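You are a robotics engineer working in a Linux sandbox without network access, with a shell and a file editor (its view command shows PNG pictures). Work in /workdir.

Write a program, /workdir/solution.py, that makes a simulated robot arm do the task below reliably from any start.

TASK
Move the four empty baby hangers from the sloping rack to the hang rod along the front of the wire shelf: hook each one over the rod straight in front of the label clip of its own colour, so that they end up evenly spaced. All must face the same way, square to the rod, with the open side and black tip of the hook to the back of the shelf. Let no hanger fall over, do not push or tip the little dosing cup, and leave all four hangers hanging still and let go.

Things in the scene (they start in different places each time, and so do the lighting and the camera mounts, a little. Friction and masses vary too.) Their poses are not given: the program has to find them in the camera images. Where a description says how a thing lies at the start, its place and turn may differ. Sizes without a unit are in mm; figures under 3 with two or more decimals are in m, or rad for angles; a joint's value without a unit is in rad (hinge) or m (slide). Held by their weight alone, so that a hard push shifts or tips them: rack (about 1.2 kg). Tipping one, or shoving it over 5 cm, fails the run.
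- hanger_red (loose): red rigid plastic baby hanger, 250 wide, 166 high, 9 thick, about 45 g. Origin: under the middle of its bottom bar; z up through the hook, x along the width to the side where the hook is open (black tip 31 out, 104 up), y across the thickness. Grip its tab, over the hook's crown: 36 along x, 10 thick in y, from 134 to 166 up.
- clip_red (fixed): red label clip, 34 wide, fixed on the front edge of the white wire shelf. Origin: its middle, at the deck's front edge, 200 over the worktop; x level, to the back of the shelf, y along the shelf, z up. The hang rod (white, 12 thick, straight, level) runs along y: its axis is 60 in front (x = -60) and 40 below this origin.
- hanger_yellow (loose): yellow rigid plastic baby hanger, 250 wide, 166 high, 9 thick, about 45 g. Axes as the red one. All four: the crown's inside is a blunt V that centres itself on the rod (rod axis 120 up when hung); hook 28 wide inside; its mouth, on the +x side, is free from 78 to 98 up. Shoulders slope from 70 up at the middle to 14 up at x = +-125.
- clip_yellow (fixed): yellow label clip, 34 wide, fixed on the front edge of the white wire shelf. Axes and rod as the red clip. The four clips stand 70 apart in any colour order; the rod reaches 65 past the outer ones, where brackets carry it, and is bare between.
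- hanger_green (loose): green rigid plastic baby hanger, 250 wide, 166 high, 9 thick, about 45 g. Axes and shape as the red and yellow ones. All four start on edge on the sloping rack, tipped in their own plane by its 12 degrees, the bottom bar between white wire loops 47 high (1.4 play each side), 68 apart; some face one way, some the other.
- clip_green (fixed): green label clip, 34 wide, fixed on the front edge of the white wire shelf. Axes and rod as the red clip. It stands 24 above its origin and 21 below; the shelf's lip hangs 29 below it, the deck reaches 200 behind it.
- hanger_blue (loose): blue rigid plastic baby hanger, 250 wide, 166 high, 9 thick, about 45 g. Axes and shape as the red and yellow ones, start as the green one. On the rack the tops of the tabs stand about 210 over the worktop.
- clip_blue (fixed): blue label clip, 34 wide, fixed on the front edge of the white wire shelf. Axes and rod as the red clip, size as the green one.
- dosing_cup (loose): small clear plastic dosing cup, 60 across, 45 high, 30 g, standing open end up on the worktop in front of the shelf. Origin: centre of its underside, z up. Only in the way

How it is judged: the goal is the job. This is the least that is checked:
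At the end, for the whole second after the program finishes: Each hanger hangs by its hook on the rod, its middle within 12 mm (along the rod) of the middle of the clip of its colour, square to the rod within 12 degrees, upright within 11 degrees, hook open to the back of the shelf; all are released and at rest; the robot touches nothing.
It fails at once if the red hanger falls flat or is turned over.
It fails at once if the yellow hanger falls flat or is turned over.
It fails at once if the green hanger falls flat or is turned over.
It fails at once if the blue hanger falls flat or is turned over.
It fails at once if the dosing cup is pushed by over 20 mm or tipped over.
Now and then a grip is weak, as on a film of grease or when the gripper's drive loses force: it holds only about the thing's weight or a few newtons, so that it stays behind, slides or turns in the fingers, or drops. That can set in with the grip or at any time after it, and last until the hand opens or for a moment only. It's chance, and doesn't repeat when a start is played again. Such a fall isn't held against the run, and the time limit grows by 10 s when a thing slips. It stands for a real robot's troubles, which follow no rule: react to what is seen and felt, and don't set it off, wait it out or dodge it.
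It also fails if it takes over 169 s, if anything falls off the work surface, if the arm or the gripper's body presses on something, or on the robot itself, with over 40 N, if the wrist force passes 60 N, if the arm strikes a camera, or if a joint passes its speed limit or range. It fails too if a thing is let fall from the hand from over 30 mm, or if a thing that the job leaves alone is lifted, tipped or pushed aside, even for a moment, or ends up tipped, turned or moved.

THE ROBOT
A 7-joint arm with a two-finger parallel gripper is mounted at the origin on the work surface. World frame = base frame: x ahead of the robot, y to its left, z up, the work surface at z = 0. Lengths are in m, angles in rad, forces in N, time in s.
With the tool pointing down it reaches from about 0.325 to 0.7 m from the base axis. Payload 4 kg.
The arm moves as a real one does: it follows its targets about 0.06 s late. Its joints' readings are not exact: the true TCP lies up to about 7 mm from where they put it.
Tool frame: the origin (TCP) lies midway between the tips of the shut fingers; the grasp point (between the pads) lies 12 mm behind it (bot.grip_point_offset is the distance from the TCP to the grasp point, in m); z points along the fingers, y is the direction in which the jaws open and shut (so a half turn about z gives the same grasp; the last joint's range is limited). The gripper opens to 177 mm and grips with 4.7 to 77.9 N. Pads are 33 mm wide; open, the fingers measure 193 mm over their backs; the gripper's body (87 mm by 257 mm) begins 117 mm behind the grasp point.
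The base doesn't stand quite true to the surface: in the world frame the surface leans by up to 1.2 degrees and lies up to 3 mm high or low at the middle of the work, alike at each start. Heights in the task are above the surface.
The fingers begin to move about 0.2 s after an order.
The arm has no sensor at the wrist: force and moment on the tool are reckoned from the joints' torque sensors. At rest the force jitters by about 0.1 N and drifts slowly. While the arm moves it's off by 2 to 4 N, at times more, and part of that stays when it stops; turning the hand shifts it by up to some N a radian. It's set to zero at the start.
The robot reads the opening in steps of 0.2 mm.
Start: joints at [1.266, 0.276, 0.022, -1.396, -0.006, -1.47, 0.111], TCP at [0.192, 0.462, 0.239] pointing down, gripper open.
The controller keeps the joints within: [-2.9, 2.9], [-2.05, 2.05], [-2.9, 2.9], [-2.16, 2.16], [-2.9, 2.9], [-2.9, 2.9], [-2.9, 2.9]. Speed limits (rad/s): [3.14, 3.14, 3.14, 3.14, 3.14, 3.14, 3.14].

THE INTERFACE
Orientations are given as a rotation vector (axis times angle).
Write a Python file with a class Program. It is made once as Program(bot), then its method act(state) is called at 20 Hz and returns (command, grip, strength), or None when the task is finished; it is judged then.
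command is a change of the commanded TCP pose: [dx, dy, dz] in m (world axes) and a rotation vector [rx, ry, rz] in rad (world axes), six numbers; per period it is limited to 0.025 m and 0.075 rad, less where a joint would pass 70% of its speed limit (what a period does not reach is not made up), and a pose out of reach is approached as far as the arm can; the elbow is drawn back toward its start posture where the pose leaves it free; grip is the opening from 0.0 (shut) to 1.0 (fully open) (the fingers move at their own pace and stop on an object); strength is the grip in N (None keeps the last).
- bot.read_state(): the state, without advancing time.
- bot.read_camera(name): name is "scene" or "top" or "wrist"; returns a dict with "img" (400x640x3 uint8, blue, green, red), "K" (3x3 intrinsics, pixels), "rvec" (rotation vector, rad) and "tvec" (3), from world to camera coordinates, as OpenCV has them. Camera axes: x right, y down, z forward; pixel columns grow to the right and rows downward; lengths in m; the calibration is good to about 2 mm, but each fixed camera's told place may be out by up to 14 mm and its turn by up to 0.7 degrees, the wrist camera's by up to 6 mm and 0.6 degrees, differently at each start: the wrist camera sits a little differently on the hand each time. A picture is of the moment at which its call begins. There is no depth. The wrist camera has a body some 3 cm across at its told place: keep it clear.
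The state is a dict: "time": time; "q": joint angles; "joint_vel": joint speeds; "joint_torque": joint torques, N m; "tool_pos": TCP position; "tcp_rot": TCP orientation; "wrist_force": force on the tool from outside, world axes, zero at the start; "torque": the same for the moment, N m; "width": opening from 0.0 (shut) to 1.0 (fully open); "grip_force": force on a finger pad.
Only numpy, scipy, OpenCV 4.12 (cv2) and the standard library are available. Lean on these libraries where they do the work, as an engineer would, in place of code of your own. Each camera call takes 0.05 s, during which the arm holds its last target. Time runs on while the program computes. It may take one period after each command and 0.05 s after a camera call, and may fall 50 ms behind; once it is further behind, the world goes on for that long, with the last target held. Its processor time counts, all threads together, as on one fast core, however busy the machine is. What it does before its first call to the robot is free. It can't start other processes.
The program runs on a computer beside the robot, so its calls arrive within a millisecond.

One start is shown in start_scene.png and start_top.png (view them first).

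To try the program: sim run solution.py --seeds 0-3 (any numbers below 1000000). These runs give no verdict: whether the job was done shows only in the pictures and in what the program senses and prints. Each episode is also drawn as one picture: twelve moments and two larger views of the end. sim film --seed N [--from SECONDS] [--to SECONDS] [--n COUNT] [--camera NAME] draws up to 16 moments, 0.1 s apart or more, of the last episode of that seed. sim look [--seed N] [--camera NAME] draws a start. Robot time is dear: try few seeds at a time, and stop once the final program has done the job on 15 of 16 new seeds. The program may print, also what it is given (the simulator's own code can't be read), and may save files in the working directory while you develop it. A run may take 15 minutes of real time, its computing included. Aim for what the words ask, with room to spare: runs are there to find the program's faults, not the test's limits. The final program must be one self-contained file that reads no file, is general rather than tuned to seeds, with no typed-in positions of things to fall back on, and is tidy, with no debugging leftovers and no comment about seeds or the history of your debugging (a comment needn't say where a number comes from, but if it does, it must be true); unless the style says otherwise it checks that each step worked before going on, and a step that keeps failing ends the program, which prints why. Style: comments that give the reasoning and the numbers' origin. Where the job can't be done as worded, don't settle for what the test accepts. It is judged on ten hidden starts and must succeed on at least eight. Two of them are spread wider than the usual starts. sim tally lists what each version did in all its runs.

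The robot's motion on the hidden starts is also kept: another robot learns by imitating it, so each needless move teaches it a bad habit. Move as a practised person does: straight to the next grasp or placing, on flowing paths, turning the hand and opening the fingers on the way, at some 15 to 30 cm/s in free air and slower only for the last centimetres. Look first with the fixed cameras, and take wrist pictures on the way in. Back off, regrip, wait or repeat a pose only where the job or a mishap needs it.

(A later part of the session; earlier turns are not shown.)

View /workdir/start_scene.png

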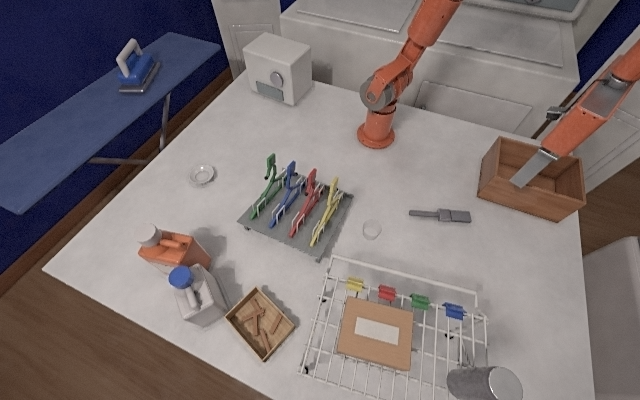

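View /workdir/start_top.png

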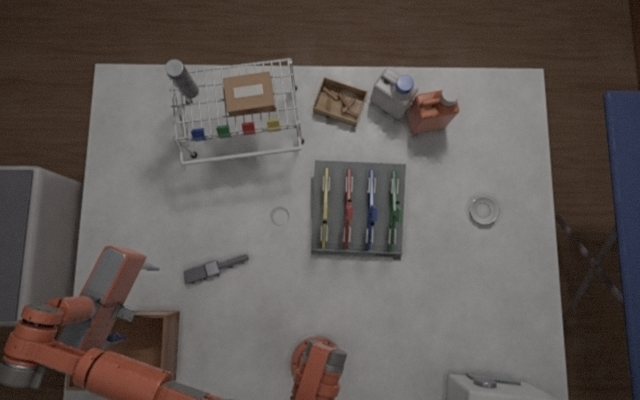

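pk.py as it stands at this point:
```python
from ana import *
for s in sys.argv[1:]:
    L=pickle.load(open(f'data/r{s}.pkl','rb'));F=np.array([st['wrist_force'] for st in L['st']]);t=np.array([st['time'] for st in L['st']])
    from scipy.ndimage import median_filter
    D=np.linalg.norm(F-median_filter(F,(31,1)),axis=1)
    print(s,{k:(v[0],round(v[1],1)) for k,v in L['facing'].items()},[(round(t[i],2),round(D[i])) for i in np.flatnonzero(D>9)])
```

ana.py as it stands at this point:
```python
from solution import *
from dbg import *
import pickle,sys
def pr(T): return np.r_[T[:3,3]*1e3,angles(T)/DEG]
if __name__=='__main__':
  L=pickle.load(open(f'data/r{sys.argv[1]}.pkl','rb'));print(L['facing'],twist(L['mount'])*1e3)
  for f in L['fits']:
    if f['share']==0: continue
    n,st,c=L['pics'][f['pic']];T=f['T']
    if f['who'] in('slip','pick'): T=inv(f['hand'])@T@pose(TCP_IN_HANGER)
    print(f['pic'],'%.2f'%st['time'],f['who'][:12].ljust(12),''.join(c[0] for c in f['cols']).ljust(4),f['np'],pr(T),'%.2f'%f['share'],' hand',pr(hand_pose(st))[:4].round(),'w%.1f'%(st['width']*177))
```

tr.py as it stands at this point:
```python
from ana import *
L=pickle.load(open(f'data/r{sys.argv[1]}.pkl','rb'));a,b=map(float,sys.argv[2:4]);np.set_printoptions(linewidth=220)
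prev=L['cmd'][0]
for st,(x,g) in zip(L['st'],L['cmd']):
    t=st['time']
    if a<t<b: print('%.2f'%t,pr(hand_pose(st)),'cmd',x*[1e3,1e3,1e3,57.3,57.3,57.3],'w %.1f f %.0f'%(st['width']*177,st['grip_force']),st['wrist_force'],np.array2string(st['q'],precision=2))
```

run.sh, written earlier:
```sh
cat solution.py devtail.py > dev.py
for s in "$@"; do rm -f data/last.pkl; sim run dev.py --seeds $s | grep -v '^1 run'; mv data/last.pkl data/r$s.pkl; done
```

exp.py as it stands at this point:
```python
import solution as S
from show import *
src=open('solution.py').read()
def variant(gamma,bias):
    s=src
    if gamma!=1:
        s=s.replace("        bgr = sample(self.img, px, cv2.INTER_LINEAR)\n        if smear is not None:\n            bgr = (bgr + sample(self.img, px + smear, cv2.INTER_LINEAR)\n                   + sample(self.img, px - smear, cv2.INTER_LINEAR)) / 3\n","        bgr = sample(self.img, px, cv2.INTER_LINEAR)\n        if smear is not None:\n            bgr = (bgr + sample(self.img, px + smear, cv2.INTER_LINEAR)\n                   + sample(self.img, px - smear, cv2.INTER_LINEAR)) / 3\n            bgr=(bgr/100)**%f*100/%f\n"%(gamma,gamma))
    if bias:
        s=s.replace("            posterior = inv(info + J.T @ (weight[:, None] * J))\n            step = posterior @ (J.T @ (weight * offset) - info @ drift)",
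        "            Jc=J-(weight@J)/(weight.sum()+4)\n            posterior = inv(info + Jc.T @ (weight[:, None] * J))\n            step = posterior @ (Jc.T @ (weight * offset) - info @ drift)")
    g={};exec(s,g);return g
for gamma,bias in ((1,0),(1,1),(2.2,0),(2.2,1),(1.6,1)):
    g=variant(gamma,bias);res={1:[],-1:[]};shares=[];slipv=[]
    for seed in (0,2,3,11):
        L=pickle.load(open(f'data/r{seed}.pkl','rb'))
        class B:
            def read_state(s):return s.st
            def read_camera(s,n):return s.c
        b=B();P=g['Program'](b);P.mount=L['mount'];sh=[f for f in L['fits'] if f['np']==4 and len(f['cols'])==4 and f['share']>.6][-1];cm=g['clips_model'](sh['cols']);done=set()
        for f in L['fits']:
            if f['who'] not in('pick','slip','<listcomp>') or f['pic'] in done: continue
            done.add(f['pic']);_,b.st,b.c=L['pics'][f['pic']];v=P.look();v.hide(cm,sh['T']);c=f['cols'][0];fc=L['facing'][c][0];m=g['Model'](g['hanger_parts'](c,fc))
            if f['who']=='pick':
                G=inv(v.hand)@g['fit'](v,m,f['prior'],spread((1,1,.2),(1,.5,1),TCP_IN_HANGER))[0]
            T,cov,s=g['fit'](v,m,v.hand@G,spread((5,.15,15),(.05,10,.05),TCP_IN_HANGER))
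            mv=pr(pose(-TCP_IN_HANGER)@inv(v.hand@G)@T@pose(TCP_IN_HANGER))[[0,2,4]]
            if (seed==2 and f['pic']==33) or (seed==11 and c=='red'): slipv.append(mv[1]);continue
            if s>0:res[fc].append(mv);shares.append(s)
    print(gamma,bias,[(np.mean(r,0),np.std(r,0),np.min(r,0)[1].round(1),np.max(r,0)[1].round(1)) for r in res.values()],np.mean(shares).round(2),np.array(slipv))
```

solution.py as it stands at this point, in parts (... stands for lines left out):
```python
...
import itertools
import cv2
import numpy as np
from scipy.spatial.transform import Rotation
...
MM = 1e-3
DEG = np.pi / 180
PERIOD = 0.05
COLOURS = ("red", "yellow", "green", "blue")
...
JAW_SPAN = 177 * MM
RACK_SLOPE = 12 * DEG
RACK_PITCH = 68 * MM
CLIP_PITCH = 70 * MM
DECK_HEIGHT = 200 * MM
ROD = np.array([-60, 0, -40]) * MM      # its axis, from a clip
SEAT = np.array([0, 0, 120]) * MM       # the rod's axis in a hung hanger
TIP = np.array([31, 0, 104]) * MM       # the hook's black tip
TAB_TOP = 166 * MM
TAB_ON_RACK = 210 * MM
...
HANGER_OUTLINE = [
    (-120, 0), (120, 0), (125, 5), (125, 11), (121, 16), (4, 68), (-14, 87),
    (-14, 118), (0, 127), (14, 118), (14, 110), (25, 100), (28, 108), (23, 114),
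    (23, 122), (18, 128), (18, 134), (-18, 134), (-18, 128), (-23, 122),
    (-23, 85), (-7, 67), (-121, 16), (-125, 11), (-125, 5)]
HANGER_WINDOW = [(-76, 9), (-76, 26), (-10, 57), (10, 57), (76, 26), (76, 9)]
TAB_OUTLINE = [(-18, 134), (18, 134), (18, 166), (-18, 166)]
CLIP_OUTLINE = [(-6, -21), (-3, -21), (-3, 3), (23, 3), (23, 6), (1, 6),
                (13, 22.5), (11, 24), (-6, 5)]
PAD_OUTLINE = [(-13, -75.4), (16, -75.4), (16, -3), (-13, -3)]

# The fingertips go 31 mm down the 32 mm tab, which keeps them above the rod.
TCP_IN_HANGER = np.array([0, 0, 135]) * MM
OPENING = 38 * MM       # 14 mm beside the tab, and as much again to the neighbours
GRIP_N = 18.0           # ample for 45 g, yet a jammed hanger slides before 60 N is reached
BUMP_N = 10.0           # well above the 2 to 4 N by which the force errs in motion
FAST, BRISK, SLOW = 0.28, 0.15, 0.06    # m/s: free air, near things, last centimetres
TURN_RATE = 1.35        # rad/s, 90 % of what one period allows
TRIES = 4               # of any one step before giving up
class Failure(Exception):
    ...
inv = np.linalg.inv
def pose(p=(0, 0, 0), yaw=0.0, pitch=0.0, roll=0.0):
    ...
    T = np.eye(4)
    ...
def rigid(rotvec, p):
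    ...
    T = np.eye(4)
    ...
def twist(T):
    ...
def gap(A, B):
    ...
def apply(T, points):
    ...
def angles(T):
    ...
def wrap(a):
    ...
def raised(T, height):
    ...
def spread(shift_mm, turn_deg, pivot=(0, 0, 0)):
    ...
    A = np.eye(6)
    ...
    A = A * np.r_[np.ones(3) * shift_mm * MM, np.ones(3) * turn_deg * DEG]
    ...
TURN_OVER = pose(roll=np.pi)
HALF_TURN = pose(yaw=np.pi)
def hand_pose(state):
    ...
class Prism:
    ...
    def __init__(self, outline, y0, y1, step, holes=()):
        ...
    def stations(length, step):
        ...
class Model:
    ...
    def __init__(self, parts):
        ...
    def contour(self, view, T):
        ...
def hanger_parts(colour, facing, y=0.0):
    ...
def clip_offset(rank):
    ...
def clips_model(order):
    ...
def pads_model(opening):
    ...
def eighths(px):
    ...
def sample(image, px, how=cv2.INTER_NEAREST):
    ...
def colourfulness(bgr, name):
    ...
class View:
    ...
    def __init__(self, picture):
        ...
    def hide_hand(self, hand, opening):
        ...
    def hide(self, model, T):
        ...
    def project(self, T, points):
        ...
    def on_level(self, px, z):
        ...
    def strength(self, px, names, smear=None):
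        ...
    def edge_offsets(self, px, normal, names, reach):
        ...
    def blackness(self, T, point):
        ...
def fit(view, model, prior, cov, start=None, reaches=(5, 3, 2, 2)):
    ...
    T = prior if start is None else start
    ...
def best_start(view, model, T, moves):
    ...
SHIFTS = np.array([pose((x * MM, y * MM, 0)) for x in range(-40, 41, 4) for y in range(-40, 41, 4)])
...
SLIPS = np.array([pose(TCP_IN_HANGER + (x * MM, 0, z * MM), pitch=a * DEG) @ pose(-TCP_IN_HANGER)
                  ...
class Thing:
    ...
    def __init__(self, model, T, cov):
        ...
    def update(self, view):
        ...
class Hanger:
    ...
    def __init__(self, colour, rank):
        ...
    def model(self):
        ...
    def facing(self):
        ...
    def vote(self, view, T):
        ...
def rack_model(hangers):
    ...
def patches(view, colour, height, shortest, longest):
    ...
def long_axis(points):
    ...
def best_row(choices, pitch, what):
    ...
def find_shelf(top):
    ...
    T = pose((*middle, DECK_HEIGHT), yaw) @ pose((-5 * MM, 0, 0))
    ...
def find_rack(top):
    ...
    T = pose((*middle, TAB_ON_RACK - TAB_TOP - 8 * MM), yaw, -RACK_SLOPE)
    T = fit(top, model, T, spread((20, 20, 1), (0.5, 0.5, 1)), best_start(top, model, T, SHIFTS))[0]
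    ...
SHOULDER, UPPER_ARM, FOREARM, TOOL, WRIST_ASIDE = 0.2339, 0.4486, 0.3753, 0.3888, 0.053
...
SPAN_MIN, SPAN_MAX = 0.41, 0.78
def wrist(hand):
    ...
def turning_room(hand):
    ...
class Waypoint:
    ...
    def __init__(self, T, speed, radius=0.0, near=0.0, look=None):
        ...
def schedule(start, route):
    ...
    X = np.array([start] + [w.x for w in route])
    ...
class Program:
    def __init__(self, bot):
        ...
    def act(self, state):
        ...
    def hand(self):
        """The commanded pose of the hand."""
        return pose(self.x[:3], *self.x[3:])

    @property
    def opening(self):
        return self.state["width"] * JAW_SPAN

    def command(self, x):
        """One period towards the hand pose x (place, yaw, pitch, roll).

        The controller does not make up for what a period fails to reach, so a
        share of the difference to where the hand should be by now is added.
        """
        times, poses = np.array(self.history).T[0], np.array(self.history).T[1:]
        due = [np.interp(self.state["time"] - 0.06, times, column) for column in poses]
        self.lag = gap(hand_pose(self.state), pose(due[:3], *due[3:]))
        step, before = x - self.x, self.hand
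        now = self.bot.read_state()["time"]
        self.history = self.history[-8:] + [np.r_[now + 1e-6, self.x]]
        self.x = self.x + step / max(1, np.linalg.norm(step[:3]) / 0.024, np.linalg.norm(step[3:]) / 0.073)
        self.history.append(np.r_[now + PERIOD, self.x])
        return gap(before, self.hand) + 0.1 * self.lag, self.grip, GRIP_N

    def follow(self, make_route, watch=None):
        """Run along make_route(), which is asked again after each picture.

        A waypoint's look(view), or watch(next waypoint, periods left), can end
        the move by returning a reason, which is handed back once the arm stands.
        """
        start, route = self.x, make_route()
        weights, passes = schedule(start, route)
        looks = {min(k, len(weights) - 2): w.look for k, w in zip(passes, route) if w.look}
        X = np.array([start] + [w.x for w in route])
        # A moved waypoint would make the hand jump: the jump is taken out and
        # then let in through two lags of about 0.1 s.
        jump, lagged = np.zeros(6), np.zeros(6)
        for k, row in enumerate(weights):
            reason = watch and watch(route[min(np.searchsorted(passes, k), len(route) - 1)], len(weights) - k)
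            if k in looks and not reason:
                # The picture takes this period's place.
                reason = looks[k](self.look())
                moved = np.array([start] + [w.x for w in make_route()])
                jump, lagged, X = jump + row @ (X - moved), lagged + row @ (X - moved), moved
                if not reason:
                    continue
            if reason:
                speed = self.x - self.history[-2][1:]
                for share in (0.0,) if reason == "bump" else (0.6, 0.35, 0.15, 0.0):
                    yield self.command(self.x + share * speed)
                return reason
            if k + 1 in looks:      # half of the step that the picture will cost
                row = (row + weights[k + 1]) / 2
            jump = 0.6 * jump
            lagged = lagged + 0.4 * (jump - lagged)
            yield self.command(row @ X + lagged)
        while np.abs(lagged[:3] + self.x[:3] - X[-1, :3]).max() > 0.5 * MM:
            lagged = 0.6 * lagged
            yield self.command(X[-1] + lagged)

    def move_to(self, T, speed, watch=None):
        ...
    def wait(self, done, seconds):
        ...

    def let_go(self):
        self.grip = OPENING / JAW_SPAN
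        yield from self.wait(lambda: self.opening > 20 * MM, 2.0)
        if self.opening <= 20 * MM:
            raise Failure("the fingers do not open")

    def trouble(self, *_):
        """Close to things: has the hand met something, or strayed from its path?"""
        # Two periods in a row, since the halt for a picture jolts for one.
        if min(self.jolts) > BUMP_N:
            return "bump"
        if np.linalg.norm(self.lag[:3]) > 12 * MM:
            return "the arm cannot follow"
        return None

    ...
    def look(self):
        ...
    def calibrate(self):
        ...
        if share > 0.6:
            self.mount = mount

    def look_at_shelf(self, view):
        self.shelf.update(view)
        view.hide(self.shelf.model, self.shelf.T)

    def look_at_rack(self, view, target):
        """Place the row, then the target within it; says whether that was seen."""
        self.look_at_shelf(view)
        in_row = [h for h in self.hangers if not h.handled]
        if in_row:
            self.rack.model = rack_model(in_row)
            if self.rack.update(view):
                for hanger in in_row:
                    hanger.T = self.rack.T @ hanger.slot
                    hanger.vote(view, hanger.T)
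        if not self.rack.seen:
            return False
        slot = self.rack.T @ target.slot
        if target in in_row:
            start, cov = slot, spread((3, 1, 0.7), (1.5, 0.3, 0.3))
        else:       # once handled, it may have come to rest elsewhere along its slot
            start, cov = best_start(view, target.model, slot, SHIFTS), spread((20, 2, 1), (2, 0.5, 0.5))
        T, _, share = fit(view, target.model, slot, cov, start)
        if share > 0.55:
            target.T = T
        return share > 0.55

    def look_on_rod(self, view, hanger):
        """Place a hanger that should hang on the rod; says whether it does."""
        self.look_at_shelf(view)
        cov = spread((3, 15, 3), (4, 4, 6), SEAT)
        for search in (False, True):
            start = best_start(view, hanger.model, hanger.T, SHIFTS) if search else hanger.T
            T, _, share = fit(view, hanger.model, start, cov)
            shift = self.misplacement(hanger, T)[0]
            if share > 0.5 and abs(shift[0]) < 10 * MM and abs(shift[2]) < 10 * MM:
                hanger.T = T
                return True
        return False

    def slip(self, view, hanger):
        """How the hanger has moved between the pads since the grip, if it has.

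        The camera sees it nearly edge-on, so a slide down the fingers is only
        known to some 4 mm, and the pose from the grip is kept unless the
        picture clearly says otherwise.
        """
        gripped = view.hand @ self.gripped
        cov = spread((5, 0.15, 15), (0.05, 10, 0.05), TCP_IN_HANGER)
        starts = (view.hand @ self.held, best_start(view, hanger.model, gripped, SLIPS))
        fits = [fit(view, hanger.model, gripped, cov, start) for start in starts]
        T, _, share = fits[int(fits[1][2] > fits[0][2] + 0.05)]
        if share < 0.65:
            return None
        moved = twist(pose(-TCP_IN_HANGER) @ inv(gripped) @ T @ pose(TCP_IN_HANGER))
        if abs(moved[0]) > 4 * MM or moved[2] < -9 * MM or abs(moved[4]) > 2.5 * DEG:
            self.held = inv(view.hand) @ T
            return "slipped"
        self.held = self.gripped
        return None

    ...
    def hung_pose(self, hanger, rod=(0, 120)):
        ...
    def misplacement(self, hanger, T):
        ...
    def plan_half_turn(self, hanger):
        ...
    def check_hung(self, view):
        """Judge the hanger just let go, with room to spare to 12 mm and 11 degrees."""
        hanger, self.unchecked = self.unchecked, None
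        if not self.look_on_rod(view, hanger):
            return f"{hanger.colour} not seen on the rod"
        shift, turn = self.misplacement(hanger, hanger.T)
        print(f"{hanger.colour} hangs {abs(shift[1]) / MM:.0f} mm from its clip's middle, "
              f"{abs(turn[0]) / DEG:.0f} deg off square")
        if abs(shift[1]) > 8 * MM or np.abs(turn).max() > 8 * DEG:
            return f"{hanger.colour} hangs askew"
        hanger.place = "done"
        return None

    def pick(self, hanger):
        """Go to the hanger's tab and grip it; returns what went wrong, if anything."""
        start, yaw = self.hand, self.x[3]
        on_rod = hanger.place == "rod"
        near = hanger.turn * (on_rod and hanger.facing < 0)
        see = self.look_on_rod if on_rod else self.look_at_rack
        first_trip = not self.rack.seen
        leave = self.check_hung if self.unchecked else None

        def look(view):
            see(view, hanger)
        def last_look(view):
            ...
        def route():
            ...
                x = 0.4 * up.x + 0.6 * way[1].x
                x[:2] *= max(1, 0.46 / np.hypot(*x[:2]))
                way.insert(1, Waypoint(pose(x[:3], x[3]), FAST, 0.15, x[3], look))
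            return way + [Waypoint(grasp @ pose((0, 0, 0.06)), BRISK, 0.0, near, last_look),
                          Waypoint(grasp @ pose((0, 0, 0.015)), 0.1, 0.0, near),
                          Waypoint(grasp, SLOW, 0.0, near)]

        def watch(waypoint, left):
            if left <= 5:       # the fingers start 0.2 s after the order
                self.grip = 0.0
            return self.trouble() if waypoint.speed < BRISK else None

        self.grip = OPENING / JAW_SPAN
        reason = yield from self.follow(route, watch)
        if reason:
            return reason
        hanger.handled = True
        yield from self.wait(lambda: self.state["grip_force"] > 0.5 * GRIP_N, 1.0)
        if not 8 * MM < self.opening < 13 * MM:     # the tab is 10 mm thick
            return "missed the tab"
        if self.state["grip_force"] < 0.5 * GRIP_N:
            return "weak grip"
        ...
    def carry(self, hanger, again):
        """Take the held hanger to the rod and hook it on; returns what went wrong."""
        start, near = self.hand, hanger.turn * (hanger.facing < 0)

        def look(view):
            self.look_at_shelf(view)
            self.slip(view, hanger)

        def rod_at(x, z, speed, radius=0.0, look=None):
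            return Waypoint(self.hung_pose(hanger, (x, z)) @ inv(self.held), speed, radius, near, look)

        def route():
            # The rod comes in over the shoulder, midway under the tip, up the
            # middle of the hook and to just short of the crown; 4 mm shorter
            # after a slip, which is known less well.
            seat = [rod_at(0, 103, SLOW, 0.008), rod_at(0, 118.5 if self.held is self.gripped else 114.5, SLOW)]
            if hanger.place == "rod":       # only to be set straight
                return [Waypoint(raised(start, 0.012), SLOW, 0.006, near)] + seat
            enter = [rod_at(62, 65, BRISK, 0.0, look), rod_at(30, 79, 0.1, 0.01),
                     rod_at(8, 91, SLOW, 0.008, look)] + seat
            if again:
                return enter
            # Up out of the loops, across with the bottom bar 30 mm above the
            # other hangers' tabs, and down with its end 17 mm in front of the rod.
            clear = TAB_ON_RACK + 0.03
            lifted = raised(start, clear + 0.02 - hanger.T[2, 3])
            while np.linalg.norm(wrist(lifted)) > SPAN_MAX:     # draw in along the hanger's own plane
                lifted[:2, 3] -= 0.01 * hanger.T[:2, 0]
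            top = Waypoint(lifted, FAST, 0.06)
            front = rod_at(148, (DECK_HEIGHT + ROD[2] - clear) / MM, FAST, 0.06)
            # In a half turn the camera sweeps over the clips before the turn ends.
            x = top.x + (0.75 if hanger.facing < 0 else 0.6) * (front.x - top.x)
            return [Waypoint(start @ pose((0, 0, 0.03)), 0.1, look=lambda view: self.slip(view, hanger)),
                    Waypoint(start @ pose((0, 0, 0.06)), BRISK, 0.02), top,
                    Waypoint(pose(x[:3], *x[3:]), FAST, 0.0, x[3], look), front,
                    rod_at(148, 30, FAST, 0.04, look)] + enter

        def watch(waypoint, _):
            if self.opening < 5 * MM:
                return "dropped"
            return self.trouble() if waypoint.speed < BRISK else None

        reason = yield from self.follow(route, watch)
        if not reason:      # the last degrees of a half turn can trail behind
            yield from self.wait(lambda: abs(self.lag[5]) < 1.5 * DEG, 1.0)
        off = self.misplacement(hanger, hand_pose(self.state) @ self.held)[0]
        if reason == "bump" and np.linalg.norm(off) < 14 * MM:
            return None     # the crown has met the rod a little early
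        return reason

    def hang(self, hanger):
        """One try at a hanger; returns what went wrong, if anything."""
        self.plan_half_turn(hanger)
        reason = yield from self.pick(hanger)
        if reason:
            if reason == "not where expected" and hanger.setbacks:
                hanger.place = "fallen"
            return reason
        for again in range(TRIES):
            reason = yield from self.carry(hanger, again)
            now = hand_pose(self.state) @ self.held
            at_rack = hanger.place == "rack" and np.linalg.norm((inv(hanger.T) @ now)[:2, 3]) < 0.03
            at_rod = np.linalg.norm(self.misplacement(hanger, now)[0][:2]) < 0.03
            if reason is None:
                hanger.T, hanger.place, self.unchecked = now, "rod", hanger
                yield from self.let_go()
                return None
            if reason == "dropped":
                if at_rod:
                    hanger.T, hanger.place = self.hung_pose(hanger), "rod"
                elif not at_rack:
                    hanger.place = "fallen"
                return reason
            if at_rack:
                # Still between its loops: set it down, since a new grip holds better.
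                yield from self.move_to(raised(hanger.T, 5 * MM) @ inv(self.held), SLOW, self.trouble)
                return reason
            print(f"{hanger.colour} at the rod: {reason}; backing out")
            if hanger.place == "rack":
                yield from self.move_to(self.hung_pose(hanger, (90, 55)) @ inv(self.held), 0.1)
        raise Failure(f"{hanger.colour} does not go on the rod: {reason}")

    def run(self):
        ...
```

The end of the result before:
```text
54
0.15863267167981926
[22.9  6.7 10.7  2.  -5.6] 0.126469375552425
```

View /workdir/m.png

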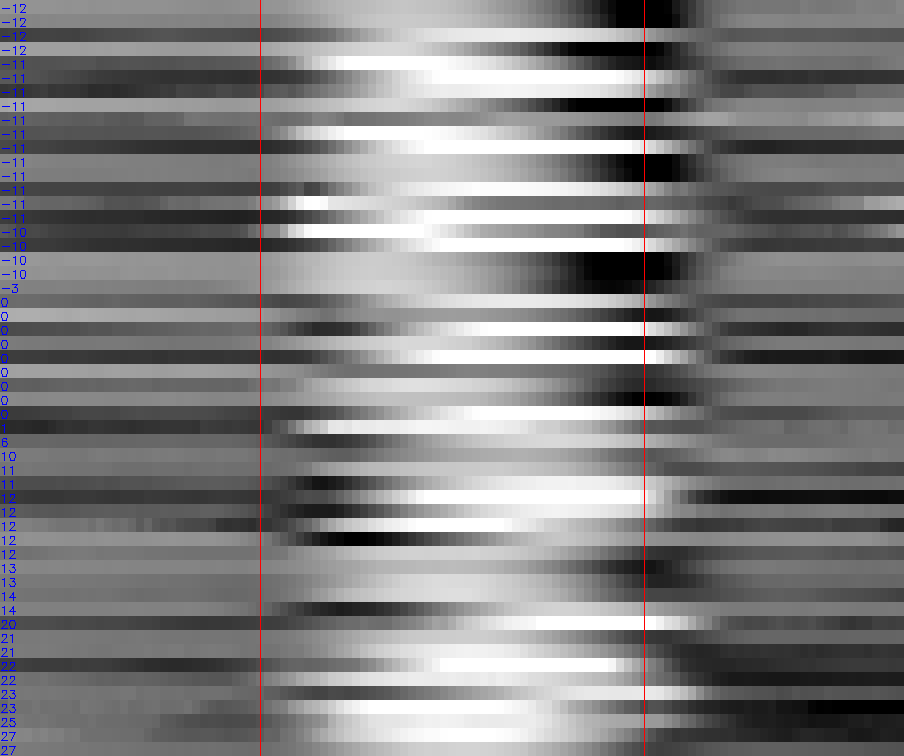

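```bash
cd /workdir; python3 - <<'E'
s=open('solution.py').read()
def rep(a,b):
    global s
    assert a in s,a
    s=s.replace(a,b)
rep('''[(-6, -21), (-3, -21), (-3, 3), (23, 3), (23, 6), (1, 6),
                (13, 22.5), (11, 24), (-6, 5)]''','''[(-6.6, -21), (-3.6, -21), (-4, 3.7), (22, 3.7), (22, 6.7), (0, 6.7),
                (11.7, 22.5), (9.7, 24), (-7, 2)]''')
rep("moved[2] < -9 * MM","moved[2] < -12 * MM")
rep('''        return gap(before, self.hand) + 0.1 * self.lag,''','''        gain = 0.1 * (min(self.jolts) < BUMP_N / 2)     # never against a contact
        return gap(before, self.hand) + gain * self.lag,''')
a=s.index("            # The rod comes in over the shoulder");b=s.index("            if again:")
s=s[:a]+'''            # The rod comes in 10 mm over the shoulder, which leaves room under
            # the tip for 18 mm of unnoticed slide, then goes up the middle of
            # the hook to just short of the crown.
            seat = [rod_at(0, 98, SLOW, 0.01), rod_at(0, 118, SLOW)]
            if hanger.place == "rod":       # only to be set straight
                return [Waypoint(raised(start, 0.012), SLOW, 0.006, near)] + seat
            enter = [rod_at(62, 60, BRISK, 0.0, look), rod_at(30, 74, 0.1, 0.01),
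                     rod_at(8, 86, SLOW, 0.008, look)] + seat
'''+s[b:]
rep('''        def watch(waypoint, _):
            if self.opening < 5 * MM:
                return "dropped"
            return self.trouble() if waypoint.speed < BRISK else None
''','''        def watch(waypoint, left):
            if self.empty:
                return "dropped"
            in_loops = self.x[2] - start[2, 3] < 0.04 and self.over_slot(hanger)
            if in_loops and self.state["grip_force"] < 0.5 * GRIP_N:
                return "weak grip"
            if left <= 3 and self.held is self.gripped and self.turned():
                self.grip = OPENING / JAW_SPAN      # acts 0.2 s later, at the standstill
            return self.trouble() if waypoint.speed < BRISK else None
''')
rep('''        if not reason:      # the last degrees of a half turn can trail behind
            yield from self.wait(lambda: abs(self.lag[5]) < 1.5 * DEG, 1.0)
''','''        if not reason:
            yield from self.wait(self.turned, 1.0)
        if not reason and self.held is not self.gripped:
            # After a slip the height is known less well: feel for the rod.
            reason = yield from self.move_to(raised(self.hand, -8 * MM), 0.02,
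                                             lambda *_: self.trouble(limit=BUMP_N / 2))
''')
rep('''        if reason == "bump" and np.linalg.norm(off) < 14 * MM:
            return None     # the crown has met the rod a little early''','''        if reason == "bump" and abs(off[0]) < 8 * MM and off[2] < 22 * MM:
            return None     # inside the hook, so it is the crown that has met the rod''')
rep('''    def trouble(self, *_):''','''    def turned(self):
        """The last degrees of a half turn can trail behind the command."""
        return abs(self.lag[5]) < 1.5 * DEG

    def trouble(self, limit=BUMP_N):''')
rep("if min(self.jolts) > BUMP_N:","if min(self.jolts) > limit:")
rep('''    def command(self, x):''','''    @property
    def empty(self):
        """Have the fingers shut further than the 9 mm thick hanger allows?"""
        return self.opening < 7 * MM

    def command(self, x):''')
rep('''    def hang(self, hanger):''','''    def over_slot(self, hanger):
        """Is the held hanger still in, or just above, the place it was lifted from?"""
        off = inv(hanger.T) @ hand_pose(self.state) @ self.held
        return hanger.place == "rack" and abs(off[0, 3]) < 0.04 and abs(off[1, 3]) < 0.008

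    def set_down(self, hanger):
        """Lower a badly held hanger back between its loops, for a new grip."""
        self.slip(self.look(), hanger)
        if not self.empty:
            yield from self.move_to(raised(hanger.T, 5 * MM) @ inv(self.held), SLOW,
                                    lambda *_: "dropped" if self.empty else self.trouble())

    def hang(self, hanger):''')
rep('''            at_rack = hanger.place == "rack" and np.linalg.norm((inv(hanger.T) @ now)[:2, 3]) < 0.03
''','''            at_rack = self.over_slot(hanger)
''')
rep('''                # Still between its loops: set it down, since a new grip holds better.
                yield from self.move_to(raised(hanger.T, 5 * MM) @ inv(self.held), SLOW, self.trouble)
''','''                yield from self.set_down(hanger)
''')
rep("(90, 55)","(90, 50)")
open('solution.py','w').write(s)
E
cat >> pk.py <<'E'
    G=np.array([(st['grip_force'],st['width']*177) for st in L['st']]);g=np.array([c[1] for c in L['cmd']])
    w=np.flatnonzero((G[:,0]<12)&(G[:,1]<11)&(g==0))
    if len(w)>4: print('   weak/empty',t[w].round(2)[::3],G[w,0][::3])
    z=[(round(L['pics'][f['pic']][1]['time'],1),f['cols'][0][0],*pr(inv(f['hand'])@f['T']@pose(TCP_IN_HANGER))[[0,2,4]].round().tolist(),round(f['share'],2)) for f in L['fits'] if f['who'] in('slip','<listcomp>')][::2]
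    print('   slipfits',[a for a in z if abs(a[2])>3 or a[3]<-8 or min(abs(a[4]-k) for k in(0,-12,6,12))>1.5 or a[5]<.7])
    print('   on rod',[round(f['share'],2) for f in L['fits'] if f['who']=='look_on_rod'],'rack',min(f['share'] for f in L['fits'] if f['who']=='look_at_rack' and f['share']>0).round(2),'cal',[round(f['share'],2) for f in L['fits'] if f['who']=='calibrate'])
E
bash run.sh 11 4 7 8 10; python3 pk.py 11 4 7 8 10 | sed 's/np.float64//g'
```

```text
seed 11: ran (40.65 s, 0.05 s of it while the program computed)
  peaks (forces smoothed over 0.04 s; joint_speed as a share of its limit): {'wrist_N': 9.45, 'joint_speed': 0.38}
  printed:
    red hangs 0 mm from its clip's middle, 0 deg off square
    green hangs 0 mm from its clip's middle, 0 deg off square
    yellow hangs 1 mm from its clip's middle, 1 deg off square
    blue hangs 0 mm from its clip's middle, 0 deg off square
    All four hang on the rod.
seed 11 drawn, picture: /workdir/pics/film_22_11.png
seed 4: ran (41.75 s)
  peaks (forces smoothed over 0.04 s; joint_speed as a share of its limit): {'wrist_N': 9.67, 'joint_speed': 0.41}
  printed:
    red hangs 0 mm from its clip's middle, 0 deg off square
    yellow hangs 2 mm from its clip's middle, 1 deg off square
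    green hangs 1 mm from its clip's middle, 0 deg off square
    blue hangs 1 mm from its clip's middle, 0 deg off square
    All four hang on the rod.
seed 4 drawn, picture: /workdir/pics/film_23_4.png
seed 7: ran (52.88 s, 0.12 s of it while the program computed)
  peaks (forces smoothed over 0.04 s; joint_speed as a share of its limit): {'wrist_N': 18.42, 'joint_speed': 0.34}
  printed:
    6.9 s, going for green: slipped
    green hangs 1 mm from its clip's middle, 0 deg off square
    red hangs 1 mm from its clip's middle, 0 deg off square
    30.4 s, going for blue: weak grip
    blue hangs 0 mm from its clip's middle, 2 deg off square
    yellow hangs 1 mm from its clip's middle, 0 deg off square
    All four hang on the rod.
seed 7 drawn, picture: /workdir/pics/film_24_7.png
seed 8: ran (41.7 s)
  peaks (forces smoothed over 0.04 s; joint_speed as a share of its limit): {'wrist_N': 6.68, 'joint_speed': 0.4}
  printed:
    red hangs 1 mm from its clip's middle, 0 deg off square
    green hangs 0 mm from its clip's middle, 0 deg off square
    blue hangs 0 mm from its clip's middle, 0 deg off square
    yellow hangs 0 mm from its clip's middle, 0 deg off square
    All four hang on the rod.
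seed 8 drawn, picture: /workdir/pics/film_25_8.png
seed 10: ran (1.5 s)
  peaks (forces smoothed over 0.04 s; joint_speed as a share of its limit): {'wrist_N': 0.6, 'joint_speed': 0.0}
  printed:
    Stopped: the top camera shows no row of four hangers
11 {'red': (1, 3.3), 'green': (1, 5.9), 'yellow': (-1, -4.1), 'blue': (-1, -6.0)} [((6.7), 11), ((24.6), 9), ((27.25), 9), ((27.3), 10), ((27.35), 10), ((27.4), 11), ((27.45), 11), ((27.5), 10), ((35.05), 11)]
   slipfits [(6.6, 'r', -0.0, -5.0, 3.0, (0.98))]
   on rod [(0.85), (0.9), (0.92), (0.95)] rack 0.67 cal [(1.0)]
4 {'red': (1, 3.1), 'yellow': (-1, -2.5), 'green': (1, 7.9), 'blue': (-1, -3.1)} [((18.0), 10), ((18.05), 12), ((18.1), 11), ((18.15), 11), ((24.95), 11)]
   weak/empty [22.8 22.9 23.1 23.3 23.4 23.6 23.8 23.9 24.1 24.2 24.4 24.5 24.6 24.8 25.  25.1 25.3 25.4 25.6 25.8 25.9 26.1 26.2 26.4 26.6 26.8 26.9 27.1 27.2 27.4 27.6 27.7 27.9
 28.  28.1 28.3 28.4 28.6 28.8] [11.7 11.4 11.4 11.4 11.4 11.4 11.4 11.4 11.4 11.4 11.4 11.4 11.4 11.4 11.4 11.4 11.4 11.4 11.4 11.4 11.4 11.4 11.4 11.4 11.4 11.4 11.4 11.4 11.4 11.4 11.4 11.4 11.4
 11.4 11.4 11.4 11.4 11.4 11.4]
   slipfits [(25.8, 'g', -4.0, 1.0, 4.0, (0.87)), (26.2, 'g', -1.0, -2.0, 5.0, (0.67)), (27.1, 'g', -2.0, -3.0, 3.0, (0.74))]
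   on rod [(0.89), (0.95), (0.8), (0.93)] rack 0.75 cal [(0.88)]
7 {'green': (1, 3.7), 'red': (1, 6.4), 'blue': (-1, -6.9), 'yellow': (-1, -8.0)} [((16.06), 11), ((22.21), 9), ((49.86), 10), ((49.91), 16), ((49.96), 18), ((50.01), 18), ((50.06), 18), ((50.11), 18), ((50.16), 19)]
   weak/empty [ 4.9  5.1  5.2  5.4  5.6  5.8  5.9  6.1  6.2  6.4  6.5  6.7  6.8 29.6 29.8 30.  30.1 30.3 44.6 44.8 44.9 45.1 45.2 45.4 45.5 45.7 45.8 46.  46.1 46.3 46.4 46.6 46.7
 46.9 47.  47.2 47.4 47.5 47.7] [11.4  9.   9.   9.   9.   9.   9.   9.   9.   9.   9.   9.   9.   6.2  5.9  5.9  5.9  5.9  9.2  9.1  9.1  9.1  9.1  9.1  9.1  9.1  9.1  9.1  9.1  9.1  9.1  9.1  9.1
  9.1  9.1  9.1  9.1  9.1  9.1]
   slipfits [(5.3, 'g', -0.0, 4.0, 3.0, (0.96)), (5.6, 'g', -4.0, 0.0, 8.0, (0.83)), (11.9, 'g', 2.0, 10.0, 2.0, (0.9)), (13.1, 'g', 1.0, 7.0, 2.0, (0.94)), (14.4, 'g', 2.0, -2.0, -3.0, (0.61)), (36.0, 'b', -4.0, 3.0, -13.0, (0.95)), (47.0, 'y', -3.0, -1.0, -6.0, (0.98)), (48.0, 'y', -0.0, -2.0, -7.0, (0.98)), (48.5, 'y', -0.0, -1.0, -7.0, (0.95)), (49.3, 'y', -1.0, 0.0, -7.0, (0.95))]
   on rod [(0.87), (0.92), (0.87), (0.9)] rack 0.63 cal [(0.93)]
8 {'red': (1, 3.3), 'green': (1, 5.8), 'blue': (-1, -4.3), 'yellow': (-1, -5.4)} [((6.0), 10), ((26.55), 13), ((37.5), 9)]
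   slipfits []
   on rod [(0.9), (0.83), (0.97), (0.96)] rack 0.78 cal [(0.98)]
10 {} []
   slipfits []
Traceback (most recent call last):
  File "/workdir/pk.py", line 12, in <module>
    print('   on rod',[round(f['share'],2) for f in L['fits'] if f['who']=='look_on_rod'],'rack',min(f['share'] for f in L['fits'] if f['who']=='look_at_rack' and f['share']>0).round(2),'cal',[round(f['share'],2) for f in L['fits'] if f['who']=='calibrate'])
                                                                                                 ~~~^^^^^^^^^^^^^^^^^^^^^^^^^^^^^^^^^^^^^^^^^^^^^^^^^^^^^^^^^^^^^^^^^^^^^^^^^^^^
ValueError: min() iterable argument is empty
```

```bash
cd /workdir; cat > t2.py <<'E'
from ana import *
L=pickle.load(open('data/r10.pkl','rb'));top=View(L['pics'][0][2])
for c in COLOURS: print(c,[(p[0]*1e3,round(p[2]*1e3)) for p in patches(top,c,.07,.05,.6)])
o=np.zeros((400,640,3))
for c,k in zip(COLOURS,((0,0,1),(0,1,1),(0,1,0),(1,.5,0))): o+=colourfulness(top.img,c)[...,None]*k*10
sheet([cv2.resize(a.clip(0,255).astype('u1')[100:300,300:560],None,fx=3,fy=3,interpolation=0) for a in(o,top.img)])
E
python3 t2.py;  python3 ana.py 4 | awk '$2>12 && $2<20'; python3 tr.py 4 17.7 18.4 | cut -c1-140;  python3 ana.py 11 | awk '$2>20 && $2<29'; python3 tr.py 11 27 27.7 | cut -c1-140
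```

View /workdir/m.png

```text
red [(array([546.2, 225.9]), 57), (array([ 406.3, -226.9]), 243), (array([-18.4,  21. ]), 215), (array([ 382.5, -221.2]), 181), (array([-26.9,  42. ]), 180)]
yellow [(array([541.5, 302.7]), 59), (array([ 367.5, -359.4]), 243)]
green [(array([533.6, 459.8]), 51), (array([ 401.7, -154.7]), 185)]
blue [(array([ 876.3, -228.8]), 75), (array([538. , 380.5]), 59), (array([ 388.9, -292.9]), 255), (array([ 71.7, 919.1]), 90)]
14 12.05 pick         y    2 [ 0.4  0.1  0.5  0.5 -0.2 -0.3] 0.98  hand [ 485. -169.  169.   -8.] w9.9
15 12.65 slip         y    2 [ 0.3  0.1  1.9  0.5 -0.5 -0.3] 0.95  hand [ 479. -168.  195.   -8.] w9.9
15 12.65 slip         y    2 [-0.2  0.1  2.9  0.5 -0.7 -0.3] 0.95  hand [ 479. -168.  195.   -8.] w9.9
16 15.05 update       yrgb 4 [564.  154.6 200.7   1.   -0.    0.8] 0.84  hand [394. -15. 379. 126.] w9.9
16 15.05 slip         y    2 [ 0.5  0.2 16.7  0.5  0.3 -0.3] 0.94  hand [394. -15. 379. 126.] w9.9
16 15.05 slip         y    2 [ 0.5  0.2 16.1  0.5  0.2 -0.3] 0.93  hand [394. -15. 379. 126.] w9.9
17 15.95 slip         y    2 [ 0.9  0.2 14.9  0.5  0.2 -0.3] 0.91  hand [367.  46. 284. 177.] w9.9
17 15.95 slip         y    2 [ 0.8  0.2 14.7  0.5  0.2 -0.3] 0.91  hand [367.  46. 284. 177.] w9.9
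18 16.50 slip         y    2 [ 0.3  0.2 14.6  0.5  0.1 -0.3] 0.89  hand [ 437.   49.  235. -180.] w9.9
18 16.50 slip         y    2 [-0.1  0.2 14.8  0.5  0.  -0.3] 0.89  hand [ 437.   49.  235. -180.] w9.9
19 17.25 slip         y    2 [ 0.2  0.2 14.7  0.5  0.4 -0.3] 0.91  hand [ 495.   50.  208. -179.] w9.9
19 17.25 slip         y    2 [ 0.1  0.2 15.   0.5  0.3 -0.3] 0.93  hand [ 495.   50.  208. -179.] w9.9
20 18.85 update       yrgb 4 [563.3 153.9 200.6   0.9  -0.    0.7] 0.85  hand [505.  41. 250. 175.] w38.0
20 18.85 look_on_rod  y    2 [ 500.8   49.9   43.5 -178.5   -3.7    0.2] 0.95  hand [505.  41. 250. 175.] w38.0
17.75 [ 506.3   49.9  183.1 -179.4    0.2   -0.6] cmd [506.3  48.9 178.6 180.6   0.2  -0.5] w 9.9 f 18 [ 6.   0.7 -0.9] [-0.02  0.28  0.27 -
17.80 [ 505.9   50.6  180.6 -179.3    0.2   -0.6] cmd [506.3  48.9 177.3 180.6   0.2  -0.5] w 9.9 f 18 [5.2 1.9 0.6] [-0.01  0.28  0.27 -1.5
17.85 [ 505.7   50.7  178.7 -179.3    0.1   -0.6] cmd [506.3  48.9 176.4 180.6   0.2  -0.5] w 9.9 f 18 [4.1 2.3 0.5] [-0.01  0.28  0.27 -1.5
17.90 [ 505.9   50.2  177.7 -179.4    0.2   -0.6] cmd [506.3  48.9 176.  180.6   0.2  -0.5] w 9.9 f 18 [5.7 2.5 4.6] [-0.01  0.28  0.27 -1.5
17.95 [ 506.1   50.   177.6 -179.9    0.2   -0.5] cmd [506.3  48.9 175.8 180.6   0.2  -0.5] w 9.9 f 18 [4.9 2.7 7.2] [-0.01  0.28  0.27 -1.5
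18.00 [ 506.1   49.9  177.5 -179.9    0.2   -0.5] cmd [506.3  48.9 175.7 180.6   0.2  -0.5] w 9.9 f 18 [4.8 2.3 9.4] [-0.01  0.28  0.27 -1.5
18.05 [ 506.3   49.7  177.4 -179.9    0.3   -0.5] cmd [506.3  48.9 175.7 180.6   0.2  -0.5] w 9.9 f 18 [ 4.4  1.3 11.3] [-0.01  0.28  0.27 -
18.10 [ 506.4   49.7  177.4 -179.9    0.3   -0.5] cmd [506.3  48.9 175.7 180.6   0.2  -0.5] w 9.9 f 18 [ 5.5  1.9 10.3] [-0.01  0.28  0.27 -
18.15 [ 506.4   49.7  177.4 -179.9    0.3   -0.5] cmd [506.3  48.9 175.7 180.6   0.2  -0.5] w 9.9 f 18 [ 5.7  1.3 10.6] [-0.01  0.28  0.27 -
18.20 [ 506.1   49.3  176.1 -179.9    0.2   -0.5] cmd [506.3  48.9 175.7 180.6   0.2  -0.5] w 14.3 f 0 [ 5.3 -1.1 -0.6] [-0.01  0.28  0.27 -
18.25 [ 505.    49.   175.6 -179.8    0.1   -0.4] cmd [506.3  48.9 175.9 180.6   0.2  -0.5] w 22.2 f 0 [ 5.4  0.1 -0.4] [-0.01  0.28  0.27 -
18.30 [ 504.5   49.   175.5 -179.7   -0.    -0.4] cmd [506.3  48.9 176.6 180.6   0.2  -0.5] w 31.2 f 0 [ 5.1 -0.  -1.6] [-0.01  0.28  0.27 -
18.35 [ 504.6   48.7  175.5 -179.6   -0.    -0.4] cmd [506.3  48.9 178.5 180.6   0.2  -0.5] w 35.6 f 0 [ 7.5 -0.8 -1.3] [-0.02  0.28  0.27 -
22 20.30 update       yb   4 [ 457.2 -295.2   36.7    0.4  -12.2    0.2] 0.91  hand [ 415. -332.  239.    0.] w38.0
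22 20.30 look_at_rack y    2 [ 457.9 -329.1   36.7    0.5  -12.2    0.4] 0.95  hand [ 415. -332.  239.    0.] w38.0
23 21.45 pick         y    2 [ 0.3 -0.2  0.8  0.6 -0.2 -0.1] 1.00  hand [ 429. -330.  168.    0.] w9.9
24 22.05 slip         y    2 [ 0.1 -0.2 -5.2  0.6 -0.3 -0.1] 0.98  hand [ 424. -330.  195.    0.] w9.9
24 22.05 slip         y    2 [ 0.1 -0.2 -5.5  0.6 -0.4 -0.1] 0.98  hand [ 424. -330.  195.    0.] w9.9
25 24.45 update       gyrb 4 [522.7 117.1 199.2   0.5  -0.    0.9] 0.88  hand [346. -36. 378. 131.] w9.9
25 24.45 slip         y    2 [-0.7 -0.2 -3.2  0.6 -0.8 -0.1] 0.98  hand [346. -36. 378. 131.] w9.9
25 24.45 slip         y    2 [-0.7 -0.2 -3.2  0.6 -0.8 -0.1] 0.98  hand [346. -36. 378. 131.] w9.9
26 25.30 slip         y    2 [-1.4 -0.2 -2.2  0.6 -1.4 -0.1] 0.98  hand [322.  79. 287. 180.] w9.9
26 25.30 slip         y    2 [-1.4 -0.2 -2.2  0.6 -1.4 -0.1] 0.98  hand [322.  79. 287. 180.] w9.9
27 25.85 slip         y    2 [-0.3 -0.2 -3.4  0.6 -0.9 -0.1] 0.98  hand [392.  81. 236. 180.] w9.9
27 25.85 slip         y    2 [-0.3 -0.2 -3.4  0.6 -0.9 -0.1] 0.98  hand [392.  81. 236. 180.] w9.9
28 26.60 update       gyrb 4 [523.8 115.7 199.1   0.4  -0.    0.9] 0.51  hand [451.  83. 208. 180.] w9.9
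28 26.60 slip         y    2 [-0.  -0.2 -0.7  0.6 -0.4 -0.1] 1.00  hand [451.  83. 208. 180.] w9.9
28 26.60 slip         y    2 [-0.  -0.2 -0.7  0.6 -0.4 -0.1] 1.00  hand [451.  83. 208. 180.] w9.9
29 28.20 update       gyrb 4 [523.  112.7 201.9  -0.   -0.    1. ] 0.96  hand [464.  71. 252. 175.] w38.0
29 28.20 look_on_rod  y    2 [466.8  79.7  42.7 179.3   0.4  -0.2] 0.92  hand [464.  71. 252. 175.] w38.0
27.05 [464.7  80.1 186.2 179.6   0.4  -0.9] cmd [464.2  80.4 180.3 179.8   0.2  -0.8] w 9.9 f 18 [-1.1  1.3  0.6] [ 0.06  0.19  0.26 -1.64 -
27.10 [464.4  79.8 183.2 179.7   0.3  -0.9] cmd [464.2  80.4 178.3 179.8   0.2  -0.8] w 9.9 f 18 [0.8 0.4 0.1] [ 0.06  0.19  0.26 -1.65 -0.0
27.15 [464.1  79.7 180.6 179.7   0.2  -0.8] cmd [464.3  80.4 176.8 179.8   0.2  -0.8] w 9.9 f 18 [ 1.7  0.  -0.1] [ 0.06  0.2   0.26 -1.65 -
27.20 [463.8  79.6 178.5 179.7   0.2  -0.8] cmd [464.3  80.4 175.8 179.8   0.2  -0.8] w 9.9 f 18 [2.8 0.6 3.3] [ 0.06  0.2   0.26 -1.66 -0.0
27.25 [464.7  79.6 178.  179.6   0.3  -0.8] cmd [464.3  80.4 175.2 179.8   0.2  -0.8] w 9.9 f 18 [3.3 0.  9.8] [ 0.06  0.2   0.26 -1.66 -0.0
27.30 [465.5  79.6 177.5 179.6   0.4  -0.8] cmd [464.3  80.4 174.9 179.8   0.2  -0.8] w 9.9 f 18 [ 3.3  0.6 11. ] [ 0.06  0.2   0.26 -1.66 -
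27.35 [465.9  79.7 177.3 179.6   0.5  -0.8] cmd [464.3  80.4 174.8 179.8   0.2  -0.8] w 9.9 f 18 [ 3.5  1.4 10.4] [ 0.06  0.2   0.26 -1.66 -
27.40 [466.2  79.7 177.1 179.6   0.6  -0.8] cmd [464.3  80.4 174.8 179.8   0.2  -0.8] w 9.9 f 18 [ 4.2  0.8 11.1] [ 0.06  0.2   0.26 -1.66 -
27.45 [466.3  79.7 177.1 179.6   0.6  -0.8] cmd [464.3  80.4 174.8 179.8   0.2  -0.8] w 9.9 f 18 [ 4.2  0.9 10.7] [ 0.06  0.2   0.26 -1.66 -
27.50 [466.3  79.6 177.1 179.6   0.6  -0.8] cmd [464.3  80.4 174.8 179.8   0.2  -0.8] w 9.9 f 18 [ 4.3  0.7 10.5] [ 0.06  0.2   0.26 -1.66 -
27.55 [464.4  79.4 175.6 179.7   0.3  -0.7] cmd [464.3  80.4 174.8 179.8   0.2  -0.8] w 14.1 f 0 [ 0.7  0.1 -1.6] [ 0.06  0.2   0.26 -1.66 -
27.60 [462.6  79.  174.9 179.7   0.   -0.7] cmd [464.3  80.4 174.9 179.8   0.2  -0.8] w 22.2 f 0 [-1.4 -3.3  1.4] [ 0.06  0.2   0.26 -1.67 -
27.65 [462.7  79.  174.7 179.7   0.   -0.7] cmd [464.3  80.4 175.7 179.8   0.2  -0.8] w 31.2 f 0 [ 1.2 -2.7  0.5] [ 0.06  0.2   0.26 -1.67 -
```

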